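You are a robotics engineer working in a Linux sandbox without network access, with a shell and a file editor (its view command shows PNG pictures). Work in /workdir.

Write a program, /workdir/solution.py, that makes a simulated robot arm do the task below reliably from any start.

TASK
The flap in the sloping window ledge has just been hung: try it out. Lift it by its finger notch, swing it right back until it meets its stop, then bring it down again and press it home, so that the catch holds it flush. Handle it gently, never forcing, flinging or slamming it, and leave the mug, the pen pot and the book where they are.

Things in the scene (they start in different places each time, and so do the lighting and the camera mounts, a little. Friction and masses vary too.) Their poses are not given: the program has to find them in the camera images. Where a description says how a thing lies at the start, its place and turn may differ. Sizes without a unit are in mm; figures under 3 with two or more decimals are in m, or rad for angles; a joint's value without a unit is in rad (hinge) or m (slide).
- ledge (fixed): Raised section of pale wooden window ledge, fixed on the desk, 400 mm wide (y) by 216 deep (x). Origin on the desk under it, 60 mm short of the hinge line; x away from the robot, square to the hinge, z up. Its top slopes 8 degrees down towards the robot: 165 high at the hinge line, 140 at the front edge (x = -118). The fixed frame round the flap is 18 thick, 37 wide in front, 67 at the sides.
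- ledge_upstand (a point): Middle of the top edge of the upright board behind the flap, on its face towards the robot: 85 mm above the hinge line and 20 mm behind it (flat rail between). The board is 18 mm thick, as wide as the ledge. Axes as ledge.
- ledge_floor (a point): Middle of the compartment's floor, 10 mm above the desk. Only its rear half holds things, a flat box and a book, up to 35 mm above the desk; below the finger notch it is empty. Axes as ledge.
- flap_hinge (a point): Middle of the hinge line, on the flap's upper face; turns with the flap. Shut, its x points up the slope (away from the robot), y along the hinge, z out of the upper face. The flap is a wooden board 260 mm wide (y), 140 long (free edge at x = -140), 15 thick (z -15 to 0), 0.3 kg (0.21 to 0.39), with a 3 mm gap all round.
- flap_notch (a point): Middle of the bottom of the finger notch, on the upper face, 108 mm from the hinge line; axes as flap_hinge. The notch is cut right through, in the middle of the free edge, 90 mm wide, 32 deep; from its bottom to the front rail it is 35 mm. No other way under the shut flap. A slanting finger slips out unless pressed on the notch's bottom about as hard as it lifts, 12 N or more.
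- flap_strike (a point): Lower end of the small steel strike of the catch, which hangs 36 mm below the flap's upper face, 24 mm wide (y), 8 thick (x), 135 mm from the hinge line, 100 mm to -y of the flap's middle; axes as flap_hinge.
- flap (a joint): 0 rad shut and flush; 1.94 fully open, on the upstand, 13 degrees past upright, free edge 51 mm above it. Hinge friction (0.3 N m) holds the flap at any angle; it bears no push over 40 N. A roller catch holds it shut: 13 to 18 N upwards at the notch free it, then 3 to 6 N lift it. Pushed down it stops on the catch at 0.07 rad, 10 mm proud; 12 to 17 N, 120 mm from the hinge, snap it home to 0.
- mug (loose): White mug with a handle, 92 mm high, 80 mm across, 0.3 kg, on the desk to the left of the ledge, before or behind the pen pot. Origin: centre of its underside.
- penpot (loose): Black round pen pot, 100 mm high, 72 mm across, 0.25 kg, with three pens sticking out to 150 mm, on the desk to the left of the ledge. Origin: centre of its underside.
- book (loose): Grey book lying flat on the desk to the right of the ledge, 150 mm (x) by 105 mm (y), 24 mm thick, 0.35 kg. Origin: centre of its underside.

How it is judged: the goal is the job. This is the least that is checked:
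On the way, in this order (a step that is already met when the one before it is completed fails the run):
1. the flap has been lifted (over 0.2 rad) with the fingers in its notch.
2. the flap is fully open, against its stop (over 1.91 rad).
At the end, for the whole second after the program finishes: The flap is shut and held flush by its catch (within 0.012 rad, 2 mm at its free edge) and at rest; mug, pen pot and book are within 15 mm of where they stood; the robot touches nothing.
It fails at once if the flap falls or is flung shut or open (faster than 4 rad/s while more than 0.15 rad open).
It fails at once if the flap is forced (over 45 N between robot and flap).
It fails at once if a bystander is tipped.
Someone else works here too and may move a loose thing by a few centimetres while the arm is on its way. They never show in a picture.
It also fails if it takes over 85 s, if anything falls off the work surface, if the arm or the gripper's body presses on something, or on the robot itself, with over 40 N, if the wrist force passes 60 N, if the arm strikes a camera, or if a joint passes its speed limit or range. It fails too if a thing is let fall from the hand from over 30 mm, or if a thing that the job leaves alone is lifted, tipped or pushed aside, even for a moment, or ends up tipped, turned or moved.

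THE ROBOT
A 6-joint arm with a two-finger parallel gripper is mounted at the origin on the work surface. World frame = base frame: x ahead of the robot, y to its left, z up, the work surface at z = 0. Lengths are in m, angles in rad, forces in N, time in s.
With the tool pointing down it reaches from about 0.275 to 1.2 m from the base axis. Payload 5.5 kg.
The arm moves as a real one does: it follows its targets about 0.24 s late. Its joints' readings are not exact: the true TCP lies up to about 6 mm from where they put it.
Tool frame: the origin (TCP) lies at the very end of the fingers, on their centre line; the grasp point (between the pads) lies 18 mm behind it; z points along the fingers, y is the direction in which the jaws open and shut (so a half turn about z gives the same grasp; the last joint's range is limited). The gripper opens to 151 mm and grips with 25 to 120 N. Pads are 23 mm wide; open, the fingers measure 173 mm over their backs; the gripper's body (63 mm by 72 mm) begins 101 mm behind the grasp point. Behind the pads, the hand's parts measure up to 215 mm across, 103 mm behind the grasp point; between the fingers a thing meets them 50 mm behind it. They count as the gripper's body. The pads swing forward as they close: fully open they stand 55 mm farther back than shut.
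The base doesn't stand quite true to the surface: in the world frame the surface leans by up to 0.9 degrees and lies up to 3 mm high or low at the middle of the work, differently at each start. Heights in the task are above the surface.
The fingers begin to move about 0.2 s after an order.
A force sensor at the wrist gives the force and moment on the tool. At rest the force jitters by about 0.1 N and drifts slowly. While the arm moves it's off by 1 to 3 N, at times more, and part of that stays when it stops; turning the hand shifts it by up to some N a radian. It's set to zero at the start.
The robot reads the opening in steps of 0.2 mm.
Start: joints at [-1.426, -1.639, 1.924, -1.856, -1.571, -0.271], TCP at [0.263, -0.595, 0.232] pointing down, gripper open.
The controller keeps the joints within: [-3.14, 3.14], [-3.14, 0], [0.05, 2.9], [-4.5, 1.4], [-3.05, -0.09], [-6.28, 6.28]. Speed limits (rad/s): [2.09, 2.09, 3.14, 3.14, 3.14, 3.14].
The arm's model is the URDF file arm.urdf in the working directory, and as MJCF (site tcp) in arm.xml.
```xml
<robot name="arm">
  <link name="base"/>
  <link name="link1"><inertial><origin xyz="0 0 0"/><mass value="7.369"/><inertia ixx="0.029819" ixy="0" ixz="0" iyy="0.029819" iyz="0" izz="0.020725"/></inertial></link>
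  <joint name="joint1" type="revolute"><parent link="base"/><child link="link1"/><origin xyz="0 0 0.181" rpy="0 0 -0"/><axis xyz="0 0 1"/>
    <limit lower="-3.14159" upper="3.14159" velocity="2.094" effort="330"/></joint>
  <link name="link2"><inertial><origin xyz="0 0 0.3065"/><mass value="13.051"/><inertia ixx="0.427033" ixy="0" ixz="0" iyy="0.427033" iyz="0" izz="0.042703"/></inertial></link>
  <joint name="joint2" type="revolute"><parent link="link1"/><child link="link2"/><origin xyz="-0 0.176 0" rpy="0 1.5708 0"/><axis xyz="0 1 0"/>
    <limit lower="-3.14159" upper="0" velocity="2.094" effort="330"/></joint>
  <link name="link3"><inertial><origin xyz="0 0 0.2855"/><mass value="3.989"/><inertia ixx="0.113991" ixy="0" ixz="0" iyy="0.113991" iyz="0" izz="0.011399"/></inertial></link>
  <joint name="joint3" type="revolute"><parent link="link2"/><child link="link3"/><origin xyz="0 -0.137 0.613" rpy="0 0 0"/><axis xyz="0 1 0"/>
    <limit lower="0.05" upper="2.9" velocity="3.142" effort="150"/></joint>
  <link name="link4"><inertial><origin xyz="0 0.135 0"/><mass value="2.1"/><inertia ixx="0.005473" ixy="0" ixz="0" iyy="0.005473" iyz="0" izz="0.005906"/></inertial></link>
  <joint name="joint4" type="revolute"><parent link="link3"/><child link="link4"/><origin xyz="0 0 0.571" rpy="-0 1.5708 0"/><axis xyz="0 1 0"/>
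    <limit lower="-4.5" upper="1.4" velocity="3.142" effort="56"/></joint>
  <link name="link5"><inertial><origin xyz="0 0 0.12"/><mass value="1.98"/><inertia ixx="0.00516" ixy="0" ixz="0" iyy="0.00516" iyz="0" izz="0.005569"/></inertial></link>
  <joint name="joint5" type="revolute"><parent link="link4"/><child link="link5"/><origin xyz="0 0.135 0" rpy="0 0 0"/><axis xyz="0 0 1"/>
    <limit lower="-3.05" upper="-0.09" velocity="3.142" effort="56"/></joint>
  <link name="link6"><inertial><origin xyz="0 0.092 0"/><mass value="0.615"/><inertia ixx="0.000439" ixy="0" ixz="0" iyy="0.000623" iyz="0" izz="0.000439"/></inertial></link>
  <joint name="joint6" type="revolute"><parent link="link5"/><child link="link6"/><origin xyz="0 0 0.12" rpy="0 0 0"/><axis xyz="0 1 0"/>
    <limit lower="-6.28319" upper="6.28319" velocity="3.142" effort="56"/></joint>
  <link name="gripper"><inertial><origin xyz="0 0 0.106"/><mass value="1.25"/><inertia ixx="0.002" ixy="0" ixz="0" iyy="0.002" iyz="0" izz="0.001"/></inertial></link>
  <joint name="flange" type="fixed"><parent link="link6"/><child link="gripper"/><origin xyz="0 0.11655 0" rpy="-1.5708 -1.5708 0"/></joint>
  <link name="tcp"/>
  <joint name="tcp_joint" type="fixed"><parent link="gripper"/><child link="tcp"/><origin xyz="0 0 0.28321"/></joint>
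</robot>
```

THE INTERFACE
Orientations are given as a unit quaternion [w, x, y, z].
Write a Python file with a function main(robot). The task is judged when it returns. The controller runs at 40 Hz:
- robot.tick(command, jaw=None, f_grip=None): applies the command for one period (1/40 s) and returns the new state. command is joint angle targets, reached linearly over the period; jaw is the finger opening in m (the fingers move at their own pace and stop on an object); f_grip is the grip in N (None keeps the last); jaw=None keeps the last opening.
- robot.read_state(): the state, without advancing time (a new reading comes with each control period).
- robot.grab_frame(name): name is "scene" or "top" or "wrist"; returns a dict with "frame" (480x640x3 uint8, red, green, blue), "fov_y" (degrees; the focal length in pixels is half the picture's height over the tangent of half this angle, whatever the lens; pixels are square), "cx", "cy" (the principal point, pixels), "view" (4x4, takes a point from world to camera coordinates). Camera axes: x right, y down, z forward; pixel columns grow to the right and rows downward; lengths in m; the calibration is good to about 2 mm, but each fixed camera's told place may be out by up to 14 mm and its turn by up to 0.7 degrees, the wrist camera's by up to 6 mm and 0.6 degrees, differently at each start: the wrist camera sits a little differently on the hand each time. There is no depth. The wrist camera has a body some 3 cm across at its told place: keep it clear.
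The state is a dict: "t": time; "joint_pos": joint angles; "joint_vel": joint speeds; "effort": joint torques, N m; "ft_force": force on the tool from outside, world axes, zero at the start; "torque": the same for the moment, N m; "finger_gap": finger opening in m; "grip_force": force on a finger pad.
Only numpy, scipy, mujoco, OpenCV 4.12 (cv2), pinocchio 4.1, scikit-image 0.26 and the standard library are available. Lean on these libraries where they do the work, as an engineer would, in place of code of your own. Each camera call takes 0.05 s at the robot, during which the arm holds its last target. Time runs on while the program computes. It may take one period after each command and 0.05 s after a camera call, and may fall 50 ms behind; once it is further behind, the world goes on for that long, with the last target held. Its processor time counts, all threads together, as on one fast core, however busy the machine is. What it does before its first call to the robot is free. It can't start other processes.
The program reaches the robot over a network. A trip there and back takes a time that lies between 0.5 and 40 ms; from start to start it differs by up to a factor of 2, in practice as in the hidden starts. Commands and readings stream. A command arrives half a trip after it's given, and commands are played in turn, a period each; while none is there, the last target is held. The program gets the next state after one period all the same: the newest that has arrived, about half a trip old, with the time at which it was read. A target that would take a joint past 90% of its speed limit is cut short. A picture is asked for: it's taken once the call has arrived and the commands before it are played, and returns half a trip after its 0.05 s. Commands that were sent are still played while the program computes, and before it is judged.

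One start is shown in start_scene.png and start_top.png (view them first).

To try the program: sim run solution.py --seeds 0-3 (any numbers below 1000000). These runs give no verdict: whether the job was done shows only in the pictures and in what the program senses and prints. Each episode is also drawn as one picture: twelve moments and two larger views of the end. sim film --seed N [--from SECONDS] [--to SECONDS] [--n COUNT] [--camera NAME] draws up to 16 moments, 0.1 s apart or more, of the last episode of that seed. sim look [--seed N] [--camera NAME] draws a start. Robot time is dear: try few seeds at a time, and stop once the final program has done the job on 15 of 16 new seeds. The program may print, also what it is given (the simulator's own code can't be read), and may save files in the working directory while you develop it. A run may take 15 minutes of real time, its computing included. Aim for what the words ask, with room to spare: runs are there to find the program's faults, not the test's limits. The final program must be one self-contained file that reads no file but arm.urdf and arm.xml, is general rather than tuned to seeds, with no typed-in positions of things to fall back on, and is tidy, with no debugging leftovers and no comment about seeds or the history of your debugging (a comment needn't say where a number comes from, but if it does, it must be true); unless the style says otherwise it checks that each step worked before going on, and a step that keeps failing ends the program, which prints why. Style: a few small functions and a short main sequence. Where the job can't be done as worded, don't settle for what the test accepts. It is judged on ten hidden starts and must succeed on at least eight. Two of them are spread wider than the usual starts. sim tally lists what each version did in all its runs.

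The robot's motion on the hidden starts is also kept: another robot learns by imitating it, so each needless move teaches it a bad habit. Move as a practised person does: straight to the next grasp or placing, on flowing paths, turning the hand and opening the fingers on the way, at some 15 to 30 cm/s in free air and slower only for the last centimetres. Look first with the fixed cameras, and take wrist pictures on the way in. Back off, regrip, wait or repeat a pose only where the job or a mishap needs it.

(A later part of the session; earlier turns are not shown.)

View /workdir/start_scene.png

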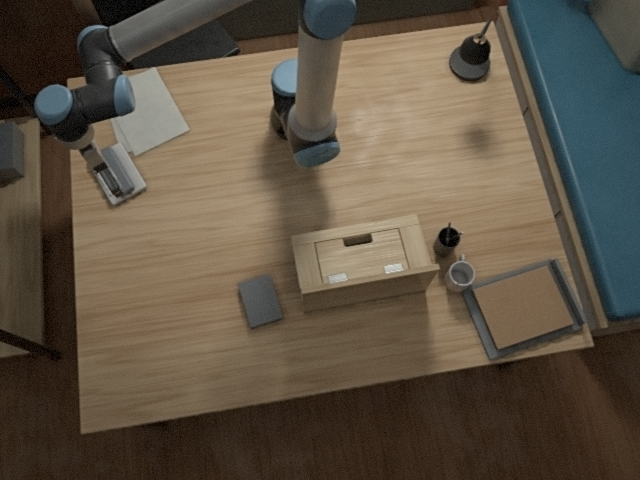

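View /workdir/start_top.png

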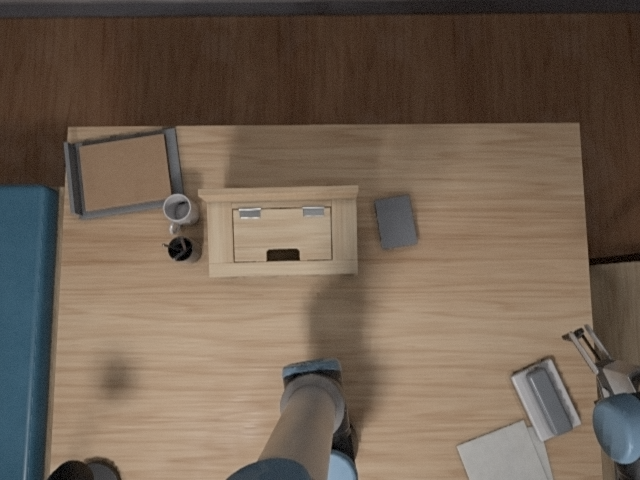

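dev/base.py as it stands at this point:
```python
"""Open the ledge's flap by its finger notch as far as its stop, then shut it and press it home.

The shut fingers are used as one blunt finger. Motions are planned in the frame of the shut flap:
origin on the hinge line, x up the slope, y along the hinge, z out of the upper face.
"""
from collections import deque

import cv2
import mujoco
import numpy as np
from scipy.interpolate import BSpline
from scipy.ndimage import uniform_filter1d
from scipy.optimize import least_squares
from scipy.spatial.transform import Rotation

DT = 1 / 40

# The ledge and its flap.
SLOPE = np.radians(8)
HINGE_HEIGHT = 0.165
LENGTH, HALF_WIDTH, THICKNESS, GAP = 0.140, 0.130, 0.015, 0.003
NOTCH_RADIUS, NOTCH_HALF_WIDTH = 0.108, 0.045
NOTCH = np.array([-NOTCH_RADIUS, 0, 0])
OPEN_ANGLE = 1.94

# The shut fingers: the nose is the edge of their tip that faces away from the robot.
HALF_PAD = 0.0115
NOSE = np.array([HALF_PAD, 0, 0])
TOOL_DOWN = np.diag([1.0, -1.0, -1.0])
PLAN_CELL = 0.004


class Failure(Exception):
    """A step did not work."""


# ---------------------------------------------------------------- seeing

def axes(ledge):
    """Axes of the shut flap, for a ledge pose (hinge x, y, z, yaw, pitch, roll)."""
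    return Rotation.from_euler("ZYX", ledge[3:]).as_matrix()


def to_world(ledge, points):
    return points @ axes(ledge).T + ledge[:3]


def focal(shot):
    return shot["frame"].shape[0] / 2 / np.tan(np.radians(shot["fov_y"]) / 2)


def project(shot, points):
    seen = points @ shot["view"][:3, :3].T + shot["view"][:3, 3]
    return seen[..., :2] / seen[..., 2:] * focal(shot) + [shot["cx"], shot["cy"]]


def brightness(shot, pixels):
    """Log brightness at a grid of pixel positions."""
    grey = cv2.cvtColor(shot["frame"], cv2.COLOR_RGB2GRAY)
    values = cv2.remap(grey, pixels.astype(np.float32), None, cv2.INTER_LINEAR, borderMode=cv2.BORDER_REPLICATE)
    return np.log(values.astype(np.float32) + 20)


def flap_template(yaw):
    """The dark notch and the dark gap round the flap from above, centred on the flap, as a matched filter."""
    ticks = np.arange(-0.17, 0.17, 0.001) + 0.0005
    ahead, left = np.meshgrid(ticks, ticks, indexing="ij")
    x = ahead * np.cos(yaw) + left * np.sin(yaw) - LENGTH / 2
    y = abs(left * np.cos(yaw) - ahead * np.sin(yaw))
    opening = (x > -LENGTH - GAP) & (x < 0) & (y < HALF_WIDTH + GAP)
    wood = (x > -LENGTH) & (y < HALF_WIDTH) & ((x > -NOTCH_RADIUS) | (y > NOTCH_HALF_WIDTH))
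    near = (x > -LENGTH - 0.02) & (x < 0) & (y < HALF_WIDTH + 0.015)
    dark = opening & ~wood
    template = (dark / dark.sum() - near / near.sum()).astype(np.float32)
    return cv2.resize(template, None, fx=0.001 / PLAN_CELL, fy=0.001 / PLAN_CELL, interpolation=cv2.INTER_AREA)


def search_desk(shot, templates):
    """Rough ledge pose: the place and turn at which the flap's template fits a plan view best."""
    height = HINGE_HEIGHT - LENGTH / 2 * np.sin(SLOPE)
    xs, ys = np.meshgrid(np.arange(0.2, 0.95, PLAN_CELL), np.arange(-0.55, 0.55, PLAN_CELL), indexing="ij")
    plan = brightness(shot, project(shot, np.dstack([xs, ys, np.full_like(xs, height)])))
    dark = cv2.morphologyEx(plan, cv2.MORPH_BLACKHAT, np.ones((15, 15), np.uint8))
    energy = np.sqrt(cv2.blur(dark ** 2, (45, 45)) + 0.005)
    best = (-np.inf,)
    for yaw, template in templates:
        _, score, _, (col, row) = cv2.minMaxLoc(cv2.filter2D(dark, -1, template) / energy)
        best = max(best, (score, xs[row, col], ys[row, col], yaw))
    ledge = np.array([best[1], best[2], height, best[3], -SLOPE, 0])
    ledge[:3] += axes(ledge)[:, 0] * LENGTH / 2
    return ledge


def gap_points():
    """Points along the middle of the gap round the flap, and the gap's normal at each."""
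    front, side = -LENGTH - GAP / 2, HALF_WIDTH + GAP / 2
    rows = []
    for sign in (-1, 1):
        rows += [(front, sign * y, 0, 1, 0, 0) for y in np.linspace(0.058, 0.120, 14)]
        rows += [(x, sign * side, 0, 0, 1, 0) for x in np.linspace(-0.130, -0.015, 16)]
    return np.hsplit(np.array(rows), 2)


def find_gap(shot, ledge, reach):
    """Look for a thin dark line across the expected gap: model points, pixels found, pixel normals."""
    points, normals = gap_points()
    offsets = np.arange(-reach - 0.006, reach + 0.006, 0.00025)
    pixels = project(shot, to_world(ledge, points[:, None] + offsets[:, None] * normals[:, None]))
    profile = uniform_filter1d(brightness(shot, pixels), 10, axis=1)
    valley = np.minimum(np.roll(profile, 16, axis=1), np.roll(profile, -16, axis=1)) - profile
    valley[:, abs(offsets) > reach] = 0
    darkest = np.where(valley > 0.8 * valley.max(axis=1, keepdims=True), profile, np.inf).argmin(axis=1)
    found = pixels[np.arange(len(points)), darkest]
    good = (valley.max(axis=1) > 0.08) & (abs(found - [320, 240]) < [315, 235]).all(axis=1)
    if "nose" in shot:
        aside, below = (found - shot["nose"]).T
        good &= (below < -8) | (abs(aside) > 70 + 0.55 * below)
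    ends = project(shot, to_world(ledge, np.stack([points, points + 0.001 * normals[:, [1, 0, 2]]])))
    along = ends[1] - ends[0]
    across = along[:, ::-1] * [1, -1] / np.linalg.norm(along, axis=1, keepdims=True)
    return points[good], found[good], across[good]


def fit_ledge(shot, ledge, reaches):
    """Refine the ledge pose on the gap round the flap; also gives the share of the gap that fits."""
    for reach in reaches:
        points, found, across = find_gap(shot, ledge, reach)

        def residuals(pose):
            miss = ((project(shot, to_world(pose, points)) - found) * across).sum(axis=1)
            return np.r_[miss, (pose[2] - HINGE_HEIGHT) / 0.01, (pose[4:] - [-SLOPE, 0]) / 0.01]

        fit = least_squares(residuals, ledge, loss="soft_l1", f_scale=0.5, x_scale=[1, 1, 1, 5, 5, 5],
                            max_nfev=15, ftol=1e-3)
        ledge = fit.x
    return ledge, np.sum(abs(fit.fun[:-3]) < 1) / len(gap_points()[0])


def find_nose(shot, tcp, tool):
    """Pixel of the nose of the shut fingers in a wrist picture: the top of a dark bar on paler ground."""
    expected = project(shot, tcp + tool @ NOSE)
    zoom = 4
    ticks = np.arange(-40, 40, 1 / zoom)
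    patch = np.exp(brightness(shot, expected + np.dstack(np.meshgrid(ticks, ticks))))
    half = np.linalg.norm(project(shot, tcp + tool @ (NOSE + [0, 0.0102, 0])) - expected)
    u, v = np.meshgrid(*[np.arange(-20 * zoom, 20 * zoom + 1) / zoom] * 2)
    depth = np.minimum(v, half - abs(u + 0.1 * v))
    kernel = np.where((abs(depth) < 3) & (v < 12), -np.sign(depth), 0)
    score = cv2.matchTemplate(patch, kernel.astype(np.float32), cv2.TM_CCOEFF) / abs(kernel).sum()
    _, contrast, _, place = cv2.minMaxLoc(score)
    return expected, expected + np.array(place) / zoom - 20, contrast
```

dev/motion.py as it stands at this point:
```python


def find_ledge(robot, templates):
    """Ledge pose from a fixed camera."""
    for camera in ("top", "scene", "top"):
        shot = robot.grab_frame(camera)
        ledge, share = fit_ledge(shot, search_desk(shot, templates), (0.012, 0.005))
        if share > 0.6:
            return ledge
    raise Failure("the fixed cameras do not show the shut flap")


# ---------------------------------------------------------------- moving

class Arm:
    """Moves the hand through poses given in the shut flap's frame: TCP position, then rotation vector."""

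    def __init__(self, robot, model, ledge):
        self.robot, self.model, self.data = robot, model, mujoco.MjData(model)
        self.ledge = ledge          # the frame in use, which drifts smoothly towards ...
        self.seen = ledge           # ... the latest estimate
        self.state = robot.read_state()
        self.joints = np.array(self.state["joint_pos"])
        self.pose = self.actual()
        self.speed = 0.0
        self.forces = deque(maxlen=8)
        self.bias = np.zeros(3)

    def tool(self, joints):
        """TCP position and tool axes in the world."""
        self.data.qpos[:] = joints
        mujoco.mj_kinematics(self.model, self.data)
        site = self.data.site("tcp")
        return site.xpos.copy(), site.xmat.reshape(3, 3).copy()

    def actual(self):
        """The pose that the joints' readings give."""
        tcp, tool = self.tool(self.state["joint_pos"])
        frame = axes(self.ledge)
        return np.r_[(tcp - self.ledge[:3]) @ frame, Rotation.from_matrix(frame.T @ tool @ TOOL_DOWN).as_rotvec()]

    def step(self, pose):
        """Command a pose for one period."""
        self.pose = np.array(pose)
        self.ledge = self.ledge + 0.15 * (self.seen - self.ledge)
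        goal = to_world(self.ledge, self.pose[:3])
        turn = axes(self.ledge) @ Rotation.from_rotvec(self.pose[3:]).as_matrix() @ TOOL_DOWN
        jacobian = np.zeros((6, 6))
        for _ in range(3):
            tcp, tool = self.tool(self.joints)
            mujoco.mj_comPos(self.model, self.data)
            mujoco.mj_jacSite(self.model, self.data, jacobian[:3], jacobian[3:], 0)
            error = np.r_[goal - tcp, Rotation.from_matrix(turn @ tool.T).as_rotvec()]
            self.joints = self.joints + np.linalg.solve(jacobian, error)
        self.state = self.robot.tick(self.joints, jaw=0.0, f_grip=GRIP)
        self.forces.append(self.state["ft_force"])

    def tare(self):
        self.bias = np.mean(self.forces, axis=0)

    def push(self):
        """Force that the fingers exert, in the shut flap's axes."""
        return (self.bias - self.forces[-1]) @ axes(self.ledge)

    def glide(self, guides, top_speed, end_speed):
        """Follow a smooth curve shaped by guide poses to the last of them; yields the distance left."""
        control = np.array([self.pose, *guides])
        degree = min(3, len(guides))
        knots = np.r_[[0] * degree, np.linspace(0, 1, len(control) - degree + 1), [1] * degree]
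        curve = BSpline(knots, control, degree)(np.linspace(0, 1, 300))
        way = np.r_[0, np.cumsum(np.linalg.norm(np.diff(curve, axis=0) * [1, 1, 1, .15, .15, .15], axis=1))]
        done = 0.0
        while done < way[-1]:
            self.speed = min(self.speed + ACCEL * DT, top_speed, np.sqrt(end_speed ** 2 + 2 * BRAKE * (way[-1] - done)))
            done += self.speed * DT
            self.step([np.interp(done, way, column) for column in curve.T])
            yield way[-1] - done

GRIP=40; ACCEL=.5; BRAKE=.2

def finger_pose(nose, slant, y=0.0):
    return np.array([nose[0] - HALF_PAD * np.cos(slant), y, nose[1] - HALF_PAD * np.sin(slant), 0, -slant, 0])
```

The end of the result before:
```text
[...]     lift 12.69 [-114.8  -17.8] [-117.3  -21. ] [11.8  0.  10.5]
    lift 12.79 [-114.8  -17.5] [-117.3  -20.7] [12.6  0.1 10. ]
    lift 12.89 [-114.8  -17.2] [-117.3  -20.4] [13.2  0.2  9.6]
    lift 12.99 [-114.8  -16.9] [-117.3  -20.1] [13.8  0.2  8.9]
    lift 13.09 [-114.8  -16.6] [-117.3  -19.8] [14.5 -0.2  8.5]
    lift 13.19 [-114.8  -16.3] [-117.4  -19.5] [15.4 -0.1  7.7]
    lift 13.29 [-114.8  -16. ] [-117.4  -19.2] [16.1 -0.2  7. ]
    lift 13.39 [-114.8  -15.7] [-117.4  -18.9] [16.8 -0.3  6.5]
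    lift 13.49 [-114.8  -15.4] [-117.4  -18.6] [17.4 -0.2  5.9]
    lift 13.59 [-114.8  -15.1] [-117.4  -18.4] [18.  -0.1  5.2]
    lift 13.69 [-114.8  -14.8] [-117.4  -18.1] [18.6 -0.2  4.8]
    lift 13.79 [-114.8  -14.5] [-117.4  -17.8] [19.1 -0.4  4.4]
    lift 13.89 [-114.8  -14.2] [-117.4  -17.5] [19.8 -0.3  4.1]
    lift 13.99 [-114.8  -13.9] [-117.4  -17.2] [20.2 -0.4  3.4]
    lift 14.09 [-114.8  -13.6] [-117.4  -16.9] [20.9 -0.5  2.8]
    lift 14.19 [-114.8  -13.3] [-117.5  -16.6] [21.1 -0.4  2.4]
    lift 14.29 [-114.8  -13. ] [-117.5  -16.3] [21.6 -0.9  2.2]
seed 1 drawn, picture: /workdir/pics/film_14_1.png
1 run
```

```bash
cd /workdir; cat > dev/head.py <<'E'
"""Open the ledge's flap by its finger notch as far as its stop, then shut it and press it home.

The shut fingers serve as one blunt finger. Motions are planned in the frame of the shut flap:
origin on the hinge line, x up the slope, y along the hinge, z out of the upper face.
"""
from collections import deque

import cv2
import mujoco
import numpy as np
from scipy.interpolate import BSpline
from scipy.ndimage import uniform_filter1d
from scipy.optimize import least_squares
from scipy.spatial.transform import Rotation

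DT = 1 / 40

# The ledge and its flap.
SLOPE = np.radians(8)
HINGE_HEIGHT = 0.165
LENGTH, HALF_WIDTH, THICKNESS, GAP = 0.140, 0.130, 0.015, 0.003
NOTCH_RADIUS, NOTCH_HALF_WIDTH = 0.108, 0.045
LIP = np.array([-NOTCH_RADIUS, 0, -THICKNESS])      # lower edge of the notch's bottom
OPEN_ANGLE, CATCH_ANGLE = 1.94, 0.07

# The shut fingers. Of the two edges of their tip, the nose faces the hinge and the heel the robot.
NOSE = np.array([0.0115, 0, 0])
HEEL = -NOSE
TOOL_DOWN = np.diag([1.0, -1.0, -1.0])
GRIP = 40

# How the job is done.
SLANT = np.radians(18)          # of the fingers in the notch, from the flap's normal
HOOK = 0.011                    # how far the nose reaches past the lip
PLAY = 0.0028                   # room before and behind the slanting fingers in the notch
PRESS_SPOT = np.array([-0.120, -0.080, 0])          # on the upper face, between notch and catch
ACCEL, BRAKE = 0.5, 0.25
FORCE_LIMIT = 33
TRIES = 3
PLAN_CELL = 0.004               # pixel size of the plan view in which the flap is sought


class Failure(Exception):
    """A step did not work."""


E
python - <<'E'
s=open('/workdir/dev/base.py').read()
a=s.index('# ---------------------------------------------------------------- seeing');b=s.index('def find_nose')
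open('/workdir/dev/see.py','w').write(s[a:b])
E
cat > dev/rest.py <<'E'
def find_ledge(robot, templates):
    """Ledge pose from a fixed camera."""
    for camera in ("top", "scene", "top"):
        shot = robot.grab_frame(camera)
        ledge, share = fit_ledge(shot, search_desk(shot, templates), (0.012, 0.005))
        if share > 0.6:
            return ledge
    raise Failure("the fixed cameras do not show the shut flap")


class WristCamera:
    """Wrist pictures, with the error in the camera's mount taken out by finding the fingertips in them."""

    ZOOM = 4

    def __init__(self, robot, tcp, tool):
        """To be made while the arm stands still with its TCP and tool axes as given."""
        self.robot = robot
        shot = robot.grab_frame("wrist")
        nose = tcp + tool @ NOSE
        self.told_nose = project(shot, nose)
        self.metres_per_pixel = (shot["view"] @ np.r_[nose, 1])[2] / focal(shot)
        ticks = np.arange(-20 * self.ZOOM, 20 * self.ZOOM + 1) / self.ZOOM
        u, v = np.meshgrid(ticks, ticks)
        inside = np.minimum(v, 0.0102 / self.metres_per_pixel - abs(u + 0.1 * v))
        self.tip_edge = np.where((abs(inside) < 3) & (v < 12), -np.sign(inside), 0).astype(np.float32)
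        self.patch = 0.0

    def find_nose(self, shot):
        """The dark tips keep their place, so each pixel's brightest value so far gives them a pale ground."""
        ticks = np.arange(-40, 40, 1 / self.ZOOM)
        patch = np.exp(brightness(shot, self.told_nose + np.dstack(np.meshgrid(ticks, ticks))))
        self.patch = np.maximum(self.patch, patch)
        score = cv2.matchTemplate(self.patch, self.tip_edge, cv2.TM_CCOEFF) / abs(self.tip_edge).sum()
        _, contrast, _, place = cv2.minMaxLoc(score)
        return self.told_nose + np.array(place) / self.ZOOM - 20, contrast

    def look(self, ledge, reaches):
        """A better ledge pose, or None if the picture does not give one."""
        shot = dict(self.robot.grab_frame("wrist"))
        shot["nose"], contrast = self.find_nose(shot)
        shot["view"] = np.array(shot["view"])
        shot["view"][:2, 3] += (shot["nose"] - self.told_nose) * self.metres_per_pixel
        ledge, share = fit_ledge(shot, ledge, reaches)
        if share < 0.6 or contrast < 10:
            return None
        # Range is what this camera gives least well: meet the known height halfway, along the line of sight.
        lip = to_world(ledge, LIP)
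        sight = lip - np.linalg.inv(shot["view"])[:3, 3]
        lip += sight / sight[2] * (HINGE_HEIGHT - ledge[2]) / 2
        ledge[4:] = -SLOPE, 0
        ledge[:3] = lip - axes(ledge) @ LIP
        return ledge


# ---------------------------------------------------------------- moving

class Arm:
    """Moves the hand through poses in the shut flap's frame: TCP position, then rotation vector."""

    def __init__(self, robot, model):
        self.robot, self.model, self.data = robot, model, mujoco.MjData(model)
        self.joints = np.array(robot.read_state()["joint_pos"])
        self.state = robot.tick(self.joints, jaw=0.0, f_grip=GRIP)
        self.forces = deque([self.state["ft_force"]], maxlen=8)
        self.bias = np.zeros(3)
        self.ledge = self.seen = self.pose = None
        self.speed = 0.0

    def use_frame(self, ledge):
        """Set the ledge pose. Later estimates go into `seen`, which the frame in use joins smoothly."""
        self.ledge = self.seen = ledge
        self.halt()

    def tool(self, joints):
        """TCP position and tool axes in the world."""
        self.data.qpos[:] = joints
        mujoco.mj_kinematics(self.model, self.data)
        site = self.data.site("tcp")
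        return site.xpos.copy(), site.xmat.reshape(3, 3).copy()

    def actual(self):
        """The pose that the joints' readings give."""
        tcp, tool = self.tool(self.state["joint_pos"])
        frame = axes(self.ledge)
        return np.r_[(tcp - self.ledge[:3]) @ frame, Rotation.from_matrix(frame.T @ tool @ TOOL_DOWN).as_rotvec()]

    def halt(self):
        """Drop the lead that the target has on the lagging arm."""
        self.pose, self.speed = self.actual(), 0.0

    def step(self, pose):
        """Command a pose for one period."""
        self.pose = np.array(pose)
        self.ledge = self.ledge + 0.15 * (self.seen - self.ledge)
        goal = to_world(self.ledge, self.pose[:3])
        turn = axes(self.ledge) @ Rotation.from_rotvec(self.pose[3:]).as_matrix() @ TOOL_DOWN
        jacobian = np.zeros((6, 6))
        for _ in range(3):
            tcp, tool = self.tool(self.joints)
            mujoco.mj_comPos(self.model, self.data)
            mujoco.mj_jacSite(self.model, self.data, jacobian[:3], jacobian[3:], 0)
            error = np.r_[goal - tcp, Rotation.from_matrix(turn @ tool.T).as_rotvec()]
            self.joints = self.joints + np.linalg.solve(jacobian, error)
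        self.state = self.robot.tick(self.joints)
        self.forces.append(self.state["ft_force"])

    def tare(self):
        self.bias = np.mean(self.forces, axis=0)

    def push(self):
        """Force that the fingers exert, in the shut flap's axes."""
        return (self.bias - self.forces[-1]) @ axes(self.ledge)

    def follow(self, curve, top_speed, end_speed):
        """Step along a row of poses, yielding the distance left after each period."""
        strides = np.diff(curve, axis=0) * [1, 1, 1, 0.15, 0.15, 0.15]
        way = np.r_[0, np.cumsum(np.linalg.norm(strides, axis=1))]
        left = way[-1]
        while left > 0:
            self.speed = min(self.speed + ACCEL * DT, top_speed, np.sqrt(end_speed ** 2 + 2 * BRAKE * left))
            left -= self.speed * DT
            self.step([np.interp(way[-1] - left, way, column) for column in np.transpose(curve)])
            yield left

    def curve(self, *guides):
        """Poses on a smooth curve from the present target, shaped by the guides, to the last of them."""
        degree = min(3, len(guides))
        knots = np.r_[[0] * degree, np.linspace(0, 1, len(guides) - degree + 2), [1] * degree]
        return BSpline(knots, np.array([self.pose, *guides]), degree)(np.linspace(0, 1, 200))

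    def move(self, curve, top_speed, end_speed, limit=np.inf):
        """Follow a curve; halts and gives False if the force passes the limit."""
        for _ in self.follow(curve, top_speed, end_speed):
            if np.linalg.norm(self.push()) > limit:
                self.halt()
                return False
        return True


def swung(point, angle):
    """A point or direction of the flap when that is open by the angle."""
    cos, sin = np.cos(angle), np.sin(angle)
    return np.array([cos * point[0] + sin * point[2], point[1], cos * point[2] - sin * point[0]])


def finger_pose(edge, place, slant=0.0):
    """The pose that puts an edge of the fingertips at a place."""
    return np.r_[place - swung(edge, -slant), 0, -slant, 0]


def shift(x=0.0, y=0.0, z=0.0):
    return np.array([x, y, z, 0, 0, 0])


def notch_pose(reach):
    """Slanting fingers midway between lip and front rail, the nose this far past the lip."""
    return finger_pose(NOSE, LIP + swung([-PLAY, 0, -reach], -SLANT), SLANT)


def opening_pose(angle):
    """Fingers under the flap: their side bears on the lip, later their nose on the underside."""
    slant = np.interp(angle, [0.9, 1.8], [SLANT, 0])
    hook = swung([0, 0, -HOOK], -min(angle + slant, np.pi / 2))
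    return finger_pose(NOSE, swung(LIP + hook, angle), slant)


def closing_pose(angle):
    """The heel on the flap's upper face."""
    return finger_pose(HEEL, swung(PRESS_SPOT, angle))


# ---------------------------------------------------------------- the job

def approach(arm, camera):
    """Sweep over to the notch's mouth, taking wrist pictures on the way in."""
    start, mouth = arm.pose, notch_pose(-0.030) + shift(x=0.003)
    above = mouth + shift(x=-0.005, z=0.12)
    curve = arm.curve(0.8 * start + 0.2 * above + shift(z=0.07), 0.15 * start + 0.85 * above + shift(z=0.02),
                      mouth + shift(x=-0.015, z=0.07), mouth + shift(x=-0.007, z=0.025), mouth)
    looks, seen = [(0.16, (0.03, 0.005)), (0.04, (0.02, 0.005))], None
    for left in arm.follow(curve, 0.3, 0.035):
        if looks and left < looks[0][0] and arm.state["finger_gap"] < 0.001:
            seen = camera.look(arm.seen, looks.pop(0)[1])
            arm.seen = arm.seen if seen is None else seen
    if seen is None:
        raise Failure("the wrist camera does not show the flap")


def enter_notch(arm):
    """Slide the fingers into the notch and forward until they bear on the lip."""
    arm.move(arm.curve(notch_pose(-0.021) + shift(x=0.0025)), 0.035, 0.035)
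    arm.tare()
    if not arm.move(arm.curve(notch_pose(-0.003), notch_pose(HOOK + 0.002)), 0.035, 0.015, limit=9):
        raise Failure("the fingers met the rim of the notch")
    for _ in arm.follow(arm.curve(arm.pose + shift(x=0.010, z=0.004)), 0.008, 0.008):
        if arm.push()[0] > 2.5:
            return
    raise Failure("the fingers did not find the notch's bottom")


def swing_open(arm):
    """Lift the flap off its catch and swing it to its stop, pressing towards the hinge to keep hold."""
    angle, offset = 0.0, arm.pose - opening_pose(0)
    drag = deque(maxlen=12)
    while angle < OPEN_ANGLE + 0.12:
        rate = min(np.interp(angle, [0, 0.07, 0.6], [0.10, 0.14, 1.0]),
                   np.sqrt(0.11 ** 2 + 2.5 * max(OPEN_ANGLE - 0.08 - angle, 0)))
        angle += rate * DT
        inward, onward = (swung(axis, max(angle - 0.24 * rate, 0)) for axis in ([1, 0, 0], [0, 0, 1]))
        press, lift = arm.push() @ inward, arm.push() @ onward
        wanted = max(np.interp(angle, [0.15, 0.5, 1.2], [13, 8, 0]), lift if angle < 0.15 else 0)
        offset[:3] += inward * 0.00025 * (wanted - press) * DT
        offset[:3] -= onward * (offset[:3] @ onward) * rate * 2 * DT
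        arm.step(opening_pose(angle) + offset)
        if np.hypot(press, lift) > FORCE_LIMIT:
            raise Failure("the flap resists too much")
        if angle < OPEN_ANGLE - 0.08:
            drag.append(lift)
        elif lift > np.median(drag) + 5:
            arm.halt()
            return angle
    raise Failure("the flap did not meet its stop")


def reach_behind(arm):
    """Pass the fingers through the notch and aside, behind the part of the flap above the upstand."""
    def at(radius, y, behind):
        return finger_pose(HEEL, swung([-radius, y, behind], OPEN_ANGLE))

    side = PRESS_SPOT[1]
    curve = arm.curve(at(0.104, 0, -0.050), at(0.130, 0, -0.045), at(0.130, 0, 0.012), at(0.124, -0.01, 0.024),
                      at(0.120, side, 0.024), closing_pose(OPEN_ANGLE + 0.08))
    if not arm.move(curve, 0.15, 0.04, limit=20):
        raise Failure("the fingers met something on the way behind the flap")


def swing_shut(arm):
    arm.tare()
    arm.move([closing_pose(a) for a in np.linspace(OPEN_ANGLE + 0.08, OPEN_ANGLE - 0.05, 5)], 0.04, 0.04)
    arm.move([closing_pose(a) for a in np.linspace(OPEN_ANGLE - 0.05, CATCH_ANGLE + 0.06, 100)], 0.13, 0.01, limit=20)


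def press_home(arm):
    for _ in arm.follow(arm.curve(closing_pose(0) - shift(z=0.008)), 0.004, 0.004):
        if arm.push()[2] < -21:
            break
    arm.halt()


def main(robot):
    cv2.setNumThreads(1)
    model = mujoco.MjModel.from_xml_path("arm.xml")
    templates = [(yaw, flap_template(yaw)) for yaw in np.radians(np.arange(-72, 73, 4))]
    arm = Arm(robot, model)
    camera = WristCamera(robot, *arm.tool(arm.joints))
    try:
        arm.use_frame(find_ledge(robot, templates))
        approach(arm, camera)
        enter_notch(arm)
        swing_open(arm)
        reach_behind(arm)
        swing_shut(arm)
        press_home(arm)
        arm.move(arm.curve(arm.pose + shift(z=0.07)), 0.2, 0.01)
    except Failure as failure:
        print("Stopped:", failure)
E
cat > dev/wrap.py <<'E'

import pickle as _pk,time as _tm
_main=main;_log=[];_tag=['start'];_shots=[]
np.set_printoptions(precision=4,suppress=True,linewidth=200)
def _w(name):
    f=globals()[name]
    def g(*a,**k):
        _tag[0]=name;return f(*a,**k)
    globals()[name]=g
for _n in('approach','enter_notch','swing_open','reach_behind','swing_shut','press_home','withdraw','back_out'):
    if _n in globals():_w(_n)
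_st=Arm.step
def _step(s,p):
    _st(s,p);_log.append((_tag[0],s.state['t'],s.pose.copy(),s.actual(),s.push(),s.state['joint_pos'],s.ledge,s.state['ft_force']))
Arm.step=_step
_fl=fit_ledge
def fit_ledge(shot,l,r):
    o=_fl(shot,l,r);print('fit',to_world(o[0],LIP),o[0][2:],round(o[1],2),shot.get('nose'));_shots.append(shot);return o
_fn=WristCamera.find_nose
def _f(s,shot):
    o=_fn(s,shot);print('contrast',round(o[1],1),'at',_log[-1][3][:3],end=' ');return o
WristCamera.find_nose=_f
def main(robot):
    try:_main(robot)
    finally:
        fin=robot.grab_frame('wrist')
        name='data/log_%d.pkl'%(_tm.time()*1000);_pk.dump((_log,_shots,fin),open(name,'wb'));print(name)
        for t in dict.fromkeys(l[0] for l in _log):
            L=[l for l in _log if l[0]==t]
            print('%-13s %.1f-%.1f maxF %.1f end'%(t,L[0][1],L[-1][1],max(np.linalg.norm(l[4]) for l in L)),(L[-1][3][:3]*1e3).round(1))
E
cat > dev/show.py <<'E'
import pickle,sys,glob,numpy as np
np.set_printoptions(precision=1,suppress=True,linewidth=200)
fn=sys.argv[3] if len(sys.argv)>3 else sorted(glob.glob('data/log_*'))[-1]
log=pickle.load(open(fn,'rb'))[0]
for i,l in enumerate(log):
    if l[0] in sys.argv[1].split(',') and i%int(sys.argv[2])==0: print(l[0][:7],'%.2f'%l[1],l[2][:3]*1e3,l[3][:3]*1e3,l[4])
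E
cat dev/head.py dev/see.py dev/rest.py > solution.py; cat solution.py dev/wrap.py > dev/run.py; sim run dev/run.py --seeds 2; python dev/show.py enter_notch,swing_open,reach_behind,swing_shut 4; python dev/show.py press_home 2
```

```text
seed 2: ran (8.56 s, 0.25 s of it while the program computed)
  peaks (forces smoothed over 0.04 s; joint_speed as a share of its limit): {'wrist_N': 40.74, 'joint_speed': 0.27}
  printed:
    fit [ 0.4705 -0.0702  0.1417] [ 0.1715 -0.3097 -0.1394 -0.0003] 1.0 None
    contrast 35.8 at [-0.1339 -0.1439  0.1326] fit [ 0.4619 -0.0724  0.1346] [ 0.1648 -0.2995 -0.1426 -0.0003] 0.75 [296.9293 250.035 ]
    contrast 33.9 at [-0.1367 -0.019   0.0801] fit [ 0.462  -0.0717  0.1345] [ 0.1646 -0.3026 -0.1419 -0.    ] 0.88 [296.4293 250.035 ]
    Stopped: the flap resists too much
    data/log_1799217298370.pkl
    approach      0.4-3.5 maxF 2.6 end [-131.    -1.    23.6]
    enter_notch   3.5-5.3 maxF 3.9 end [-114.8    0.   -30.7]
    swing_open    5.4-7.2 maxF 35.3 end [-112.1    0.2   16.2]
seed 2 drawn, picture: /workdir/pics/film_15_2.png
1 run
enter_n 3.51 [-127.4    0.     7.4] [-130.2   -0.7   19.5] [-0.4 -0.8 -0.3]
enter_n 3.61 [-126.5    0.     4. ] [-128.9   -0.3   13.5] [ 0.2 -0.  -0.2]
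enter_n 3.71 [-125.6    0.     0.7] [-127.8   -0.1    9.1] [ 0.1 -0.1 -0.3]
enter_n 3.81 [-125.1    0.    -2. ] [-126.8   -0.1    5.3] [ 0.4 -0.7 -0.3]
enter_n 3.91 [-124.4    0.    -5.5] [-126.    -0.     2.1] [ 0.1 -0.6 -0.7]
enter_n 4.01 [-123.7    0.    -8.9] [-125.3   -0.    -1.2] [-0.4 -0.8  0.2]
enter_n 4.11 [-123.     0.   -12.3] [-124.6   -0.    -4.5] [ 0.1 -0.2 -0.2]
enter_n 4.21 [-122.2    0.   -15.7] [-123.9   -0.    -7.9] [ 0.3 -0.5 -0.4]
enter_n 4.31 [-121.3    0.   -19.1] [-123.1   -0.   -11.3] [-0.2 -0.2 -0.1]
enter_n 4.41 [-120.4    0.   -22.5] [-122.3   -0.   -14.7] [ 0.4  0.  -0.2]
enter_n 4.51 [-119.4    0.   -25.8] [-121.5   -0.   -18.1] [ 0.7 -0.3 -0.7]
enter_n 4.61 [-118.4    0.   -29.2] [-120.6   -0.   -21.5] [-0.3  0.3 -0.6]
enter_n 4.71 [-117.6    0.   -31.8] [-119.6   -0.   -24.8] [-0.2  0.3 -0.6]
enter_n 4.81 [-116.8    0.   -31.5] [-118.7   -0.   -28. ] [-0.2 -0.8  0.6]
enter_n 4.91 [-116.1    0.   -31.2] [-117.9    0.   -30.1] [ 0.  -0.   0.3]
enter_n 5.01 [-115.4    0.   -30.9] [-117.1    0.   -30.8] [-0.   0.   0.3]
enter_n 5.11 [-114.6    0.   -30.6] [-116.4    0.   -31. ] [-0.1  0.1  0.3]
enter_n 5.21 [-113.9    0.   -30.3] [-115.6    0.   -30.9] [0.1 0.  0. ]
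enter_n 5.31 [-113.1    0.   -30. ] [-114.9    0.   -30.7] [ 2.5 -0.4  0.1]
swing_o 5.41 [-112.9    0.   -29.1] [-114.5    0.   -30.8] [ 9.8 -0.3 -3.8]
swing_o 5.51 [-113.     0.   -27.9] [-114.3    0.   -30.7] [14.6  0.4 -4.4]
swing_o 5.61 [-113.2    0.   -26.7] [-114.5    0.1  -30.4] [10.4  1.3  3.7]
swing_o 5.71 [-113.2    0.   -25.4] [-114.7    0.2  -29.8] [ 5.1  1.5 10.1]
swing_o 5.81 [-113.1    0.   -24. ] [-114.9    0.3  -28.8] [ 6.1  0.9 11.7]
swing_o 5.91 [-113.1    0.   -22.5] [-115.2    0.4  -27.8] [ 6.7  0.9 13. ]
swing_o 6.01 [-113.     0.   -20.9] [-115.4    0.5  -26.8] [ 7.9  0.7 15.1]
swing_o 6.11 [-112.9    0.   -19.1] [-115.5    0.5  -25.5] [10.6  0.7 13.1]
swing_o 6.21 [-112.9    0.   -16.9] [-115.6    0.5  -24. ] [15.   0.6 10.1]
swing_o 6.31 [-113.     0.   -14.3] [-115.6    0.4  -22.2] [19.7  0.3  6.6]
swing_o 6.41 [-113.1    0.   -11.3] [-115.7    0.4  -20.1] [24.   0.5  3.2]
swing_o 6.51 [-113.2    0.    -7.8] [-115.9    0.5  -17.8] [22.2  0.8  5.9]
swing_o 6.61 [-113.1    0.    -3.6] [-116.     0.4  -14.9] [22.9  1.1  6.1]
swing_o 6.71 [-112.8    0.     1.2] [-116.     0.4  -11.5] [23.3  0.5  5.5]
swing_o 6.81 [-112.1    0.     6.8] [-115.9    0.4   -7.5] [24.1  0.3  3.6]
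swing_o 6.91 [-111.     0.    13.3] [-115.6    0.4   -2.8] [26.9  0.9  2.2]
swing_o 7.01 [-109.1    0.    20.8] [-114.9    0.3    2.6] [28.3  0.8  1.3]
swing_o 7.11 [-106.4    0.    29.4] [-113.8    0.3    8.9] [31.2  0.4 -1.4]
swing_o 7.21 [-102.3    0.    39. ] [-112.1    0.2   16.2] [35.   0.6 -4.2]
```

```bash
cd /workdir; python - <<'E'
s=open('dev/rest.py').read()
a=s.index('def swing_open');b=s.index('def reach_behind')
s=s[:a]+'''def swing_open(arm):
    """Lift the flap off its catch and swing it to its stop, pressing towards the hinge to keep hold."""
    depth, _, rise = (arm.pose - opening_pose(0))[:3]
    angle, creep_from = rise / NOTCH_RADIUS, OPEN_ANGLE - 0.08
    drag = deque(maxlen=12)
    while angle < OPEN_ANGLE + 0.12:
        rate = min(np.interp(angle, [0, 0.12, 0.5, 0.9], [0.11, 0.14, 0.55, 1.0]),
                   np.sqrt(0.11 ** 2 + 2.5 * max(creep_from - angle, 0)))
        angle += rate * DT
        press, _, lift = swung(arm.push(), LAG * rate - angle)
        if np.hypot(press, lift) > FORCE_LIMIT:
            raise Failure("the flap resists too much")
        if angle < creep_from:
            drag.append(lift)
        elif lift > np.median(drag) + 5:
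            arm.halt()
            return
        lack = np.interp(angle, [0.08, 0.15, 0.7, 1.2], [max(13, lift), 8, 6, 0]) - press
        gain = np.interp(angle, [0, 0.6], [0.0006, 0.0003])
        depth += gain * lack * DT
        arm.step(opening_pose(angle) + shift(*swung([depth + 0.12 * gain * lack, 0, 0], angle)))
    raise Failure("the flap did not meet its stop")


'''+s[b:]
s=s.replace('''        print("Stopped:", failure)
''','''        print("Stopped:", failure)
        arm.halt()
        for _ in range(20): arm.step(arm.pose)
''')
open('dev/rest.py','w').write(s)
s=open('dev/head.py').read()
s=s.replace('DT = 1 / 40\n','DT = 1 / 40\nLAG = 0.24\n')
open('dev/head.py','w').write(s)
E
cat > dev/go.sh <<'E'
cd /workdir; cat dev/head.py dev/see.py dev/rest.py > solution.py; cat solution.py dev/wrap.py > dev/run.py; sim run dev/run.py --seeds $1
E
sh dev/go.sh 2;  python dev/show.py swing_open,reach_behind,swing_shut 4; python dev/show.py press_home 2
```

```text
seed 2: ran (12.47 s, 0.46 s of it while the program computed)
  peaks (forces smoothed over 0.04 s; joint_speed as a share of its limit): {'wrist_N': 22.79, 'joint_speed': 0.27}
  printed:
    fit [ 0.4705 -0.0702  0.1417] [ 0.1715 -0.3097 -0.1394 -0.0003] 1.0 None
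    contrast 35.8 at [-0.1339 -0.1439  0.1326] fit [ 0.4619 -0.0724  0.1346] [ 0.1648 -0.2995 -0.1426 -0.0003] 0.75 [296.9293 250.035 ]
    contrast 33.9 at [-0.1367 -0.019   0.0801] fit [ 0.462  -0.0717  0.1345] [ 0.1646 -0.3026 -0.1419 -0.    ] 0.88 [296.4293 250.035 ]
    Stopped: the fingers met something on the way behind the flap
    data/log_1799217383738.pkl
    approach      0.4-3.5 maxF 2.6 end [-131.    -1.    23.6]
    enter_notch   3.5-5.3 maxF 3.9 end [-114.8    0.   -30.7]
    swing_open    5.4-10.4 maxF 20.9 end [ 8.5 -0.2 95.7]
    reach_behind  10.4-10.9 maxF 25.2 end [ 8.4 -0.4 95.6]
seed 2 drawn, picture: /workdir/pics/film_16_2.png
1 run
swing_o 5.41 [-112.2    0.   -29. ] [-114.5    0.   -30.8] [10.  -0.3 -3.8]
swing_o 5.51 [-113.2    0.   -27.9] [-114.2    0.   -30.7] [19.4  0.2 -7.7]
swing_o 5.61 [-113.6    0.   -26.7] [-114.4    0.1  -30.4] [13.6  1.2  1.5]
swing_o 5.71 [-112.7    0.   -25.5] [-114.7    0.2  -29.7] [5.  1.4 9.8]
swing_o 5.81 [-112.4    0.   -24.2] [-114.9    0.3  -28.9] [ 6.4  1.  12.3]
swing_o 5.91 [-112.1    0.   -22.9] [-115.     0.4  -28.1] [ 7.5  1.1 14.7]
swing_o 6.01 [-112.     0.   -21.7] [-115.     0.5  -27.2] [11.1  1.3 13.9]
swing_o 6.11 [-112.4    0.   -20.3] [-115.     0.5  -26.2] [15.1  1.3 12.2]
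swing_o 6.21 [-112.9    0.   -18.8] [-115.1    0.4  -25. ] [17.8  1.6  9.6]
swing_o 6.31 [-113.5    0.   -17.4] [-115.2    0.4  -23.5] [19.6  1.2  6.5]
swing_o 6.41 [-114.2    0.   -15.8] [-115.4    0.3  -21.8] [20.3  1.1  3.2]
swing_o 6.51 [-114.5    0.   -14.2] [-115.7    0.4  -20.1] [15.   0.9  5.7]
swing_o 6.61 [-114.5    0.   -12.4] [-115.9    0.3  -18.3] [12.6  0.8  5.9]
swing_o 6.71 [-114.6    0.   -10.3] [-116.     0.3  -16.4] [11.1  0.1  5.6]
swing_o 6.81 [-114.6    0.    -8.1] [-116.1    0.3  -14.5] [10.2  0.   4.7]
swing_o 6.91 [-114.5    0.    -5.6] [-116.1    0.3  -12.5] [11.   0.2  4.3]
swing_o 7.01 [-114.3    0.    -2.9] [-116.1    0.2  -10.3] [10.5  0.3  4.6]
swing_o 7.11 [-114.1    0.     0.2] [-116.     0.2   -7.9] [10.6  0.2  4. ]
swing_o 7.21 [-113.6    0.     3.6] [-115.8    0.2   -5.1] [10.9  0.3  3.9]
swing_o 7.31 [-113.1    0.     7.4] [-115.5    0.2   -2.1] [11.2  0.6  3.6]
swing_o 7.41 [-112.3    0.    11.6] [-115.1    0.2    1.2] [11.6  0.9  3.6]
swing_o 7.51 [-111.2    0.    16.1] [-114.5    0.2    4.9] [11.4  0.6  3.5]
swing_o 7.61 [-109.7    0.    21.2] [-113.8    0.2    9. ] [11.9  0.6  1.7]
swing_o 7.71 [-107.8    0.    26.8] [-112.7    0.1   13.5] [13.5  1.2  2.1]
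swing_o 7.81 [-105.3    0.    32.9] [-111.3    0.1   18.5] [14.6  1.6  0.7]
swing_o 7.91 [-102.1    0.    39.5] [-109.4    0.1   24. ] [15.2  1.8 -0.3]
swing_o 8.01 [-98.    0.   46.6] [-106.9    0.    30. ] [15.1  1.2 -1.7]
swing_o 8.11 [-92.8   0.   54.2] [-103.7   -0.    36.6] [14.   1.1 -3. ]
swing_o 8.21 [-86.2   0.   62.2] [-99.7  -0.1  43.8] [14.6  1.9 -2.6]
swing_o 8.31 [-78.9   0.   70.2] [-94.5  -0.1  51.4] [12.8  1.4 -2. ]
swing_o 8.41 [-70.7   0.   77.2] [-88.5  -0.1  59.3] [7.8 2.  0. ]
swing_o 8.51 [-61.7   0.   83.1] [-81.4  -0.2  67.2] [4.8 2.4 2.4]
swing_o 8.61 [-52.3   0.   88.1] [-73.5  -0.2  74.3] [3.6 2.3 4.2]
swing_o 8.71 [-42.4   0.   92.2] [-64.9  -0.3  80.6] [3.1 2.3 3.9]
swing_o 8.81 [-32.7   0.   95.2] [-55.7  -0.3  86. ] [3.6 3.  2. ]
swing_o 8.91 [-24.   0.  97.] [-46.   -0.3  90.4] [4.2 2.7 1.5]
swing_o 9.01 [-16.4   0.   97.9] [-36.6  -0.3  93.6] [5.  2.2 1.2]
swing_o 9.11 [-10.1   0.   98.3] [-27.8  -0.3  95.8] [3.7 2.6 1.4]
swing_o 9.21 [-5.1  0.  98.2] [-20.   -0.3  97.1] [2.8 1.9 2.8]
swing_o 9.31 [-1.3  0.  97.8] [-13.4  -0.3  97.6] [2.8 2.1 1.4]
swing_o 9.41 [ 1.2  0.  97.5] [-7.9 -0.2 97.7] [3.  1.7 1. ]
swing_o 9.51 [ 2.4  0.  97.3] [-3.7 -0.2 97.5] [3.1 2.9 1.4]
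swing_o 9.61 [ 3.5  0.  97.1] [-0.8 -0.2 97.3] [2.9 2.4 1.1]
swing_o 9.71 [ 4.6  0.  96.9] [ 1.1 -0.2 97.1] [2.6 2.5 0.8]
swing_o 9.81 [ 5.6  0.  96.6] [ 2.5 -0.2 96.9] [3.  2.4 0.6]
swing_o 9.91 [ 6.7  0.  96.4] [ 3.8 -0.2 96.7] [3.  2.6 0.2]
swing_o 10.01 [ 7.7  0.  96.2] [ 4.9 -0.2 96.5] [ 3.2  2.2 -0.3]
swing_o 10.11 [ 8.8  0.  96. ] [ 6.  -0.2 96.3] [2.9 2.3 0.1]
swing_o 10.21 [ 9.8  0.  95.7] [ 7.1 -0.2 96.1] [ 3.1  2.4 -0.1]
swing_o 10.31 [10.8  0.  95.4] [ 8.1 -0.2 95.8] [ 2.8  2.3 -0. ]
reach_b 10.41 [ 8.2 -0.2 96.6] [ 8.7 -0.2 95.6] [ 16.6   2.3 -12.5]
reach_b 10.51 [ 8.7 -0.2 95.6] [ 8.7 -0.3 95.6] [ 14.7   1.9 -10.5]
reach_b 10.61 [ 8.7 -0.2 95.6] [ 8.5 -0.3 95.6] [10.3  1.8 -7.8]
reach_b 10.71 [ 8.7 -0.2 95.6] [ 8.5 -0.3 95.6] [ 8.2  1.5 -6.7]
reach_b 10.81 [ 8.7 -0.2 95.6] [ 8.4 -0.4 95.6] [ 7.6  1.3 -6.5]
reach_b 10.91 [ 8.7 -0.2 95.6] [ 8.4 -0.4 95.6] [ 7.2  1.6 -6.1]
```

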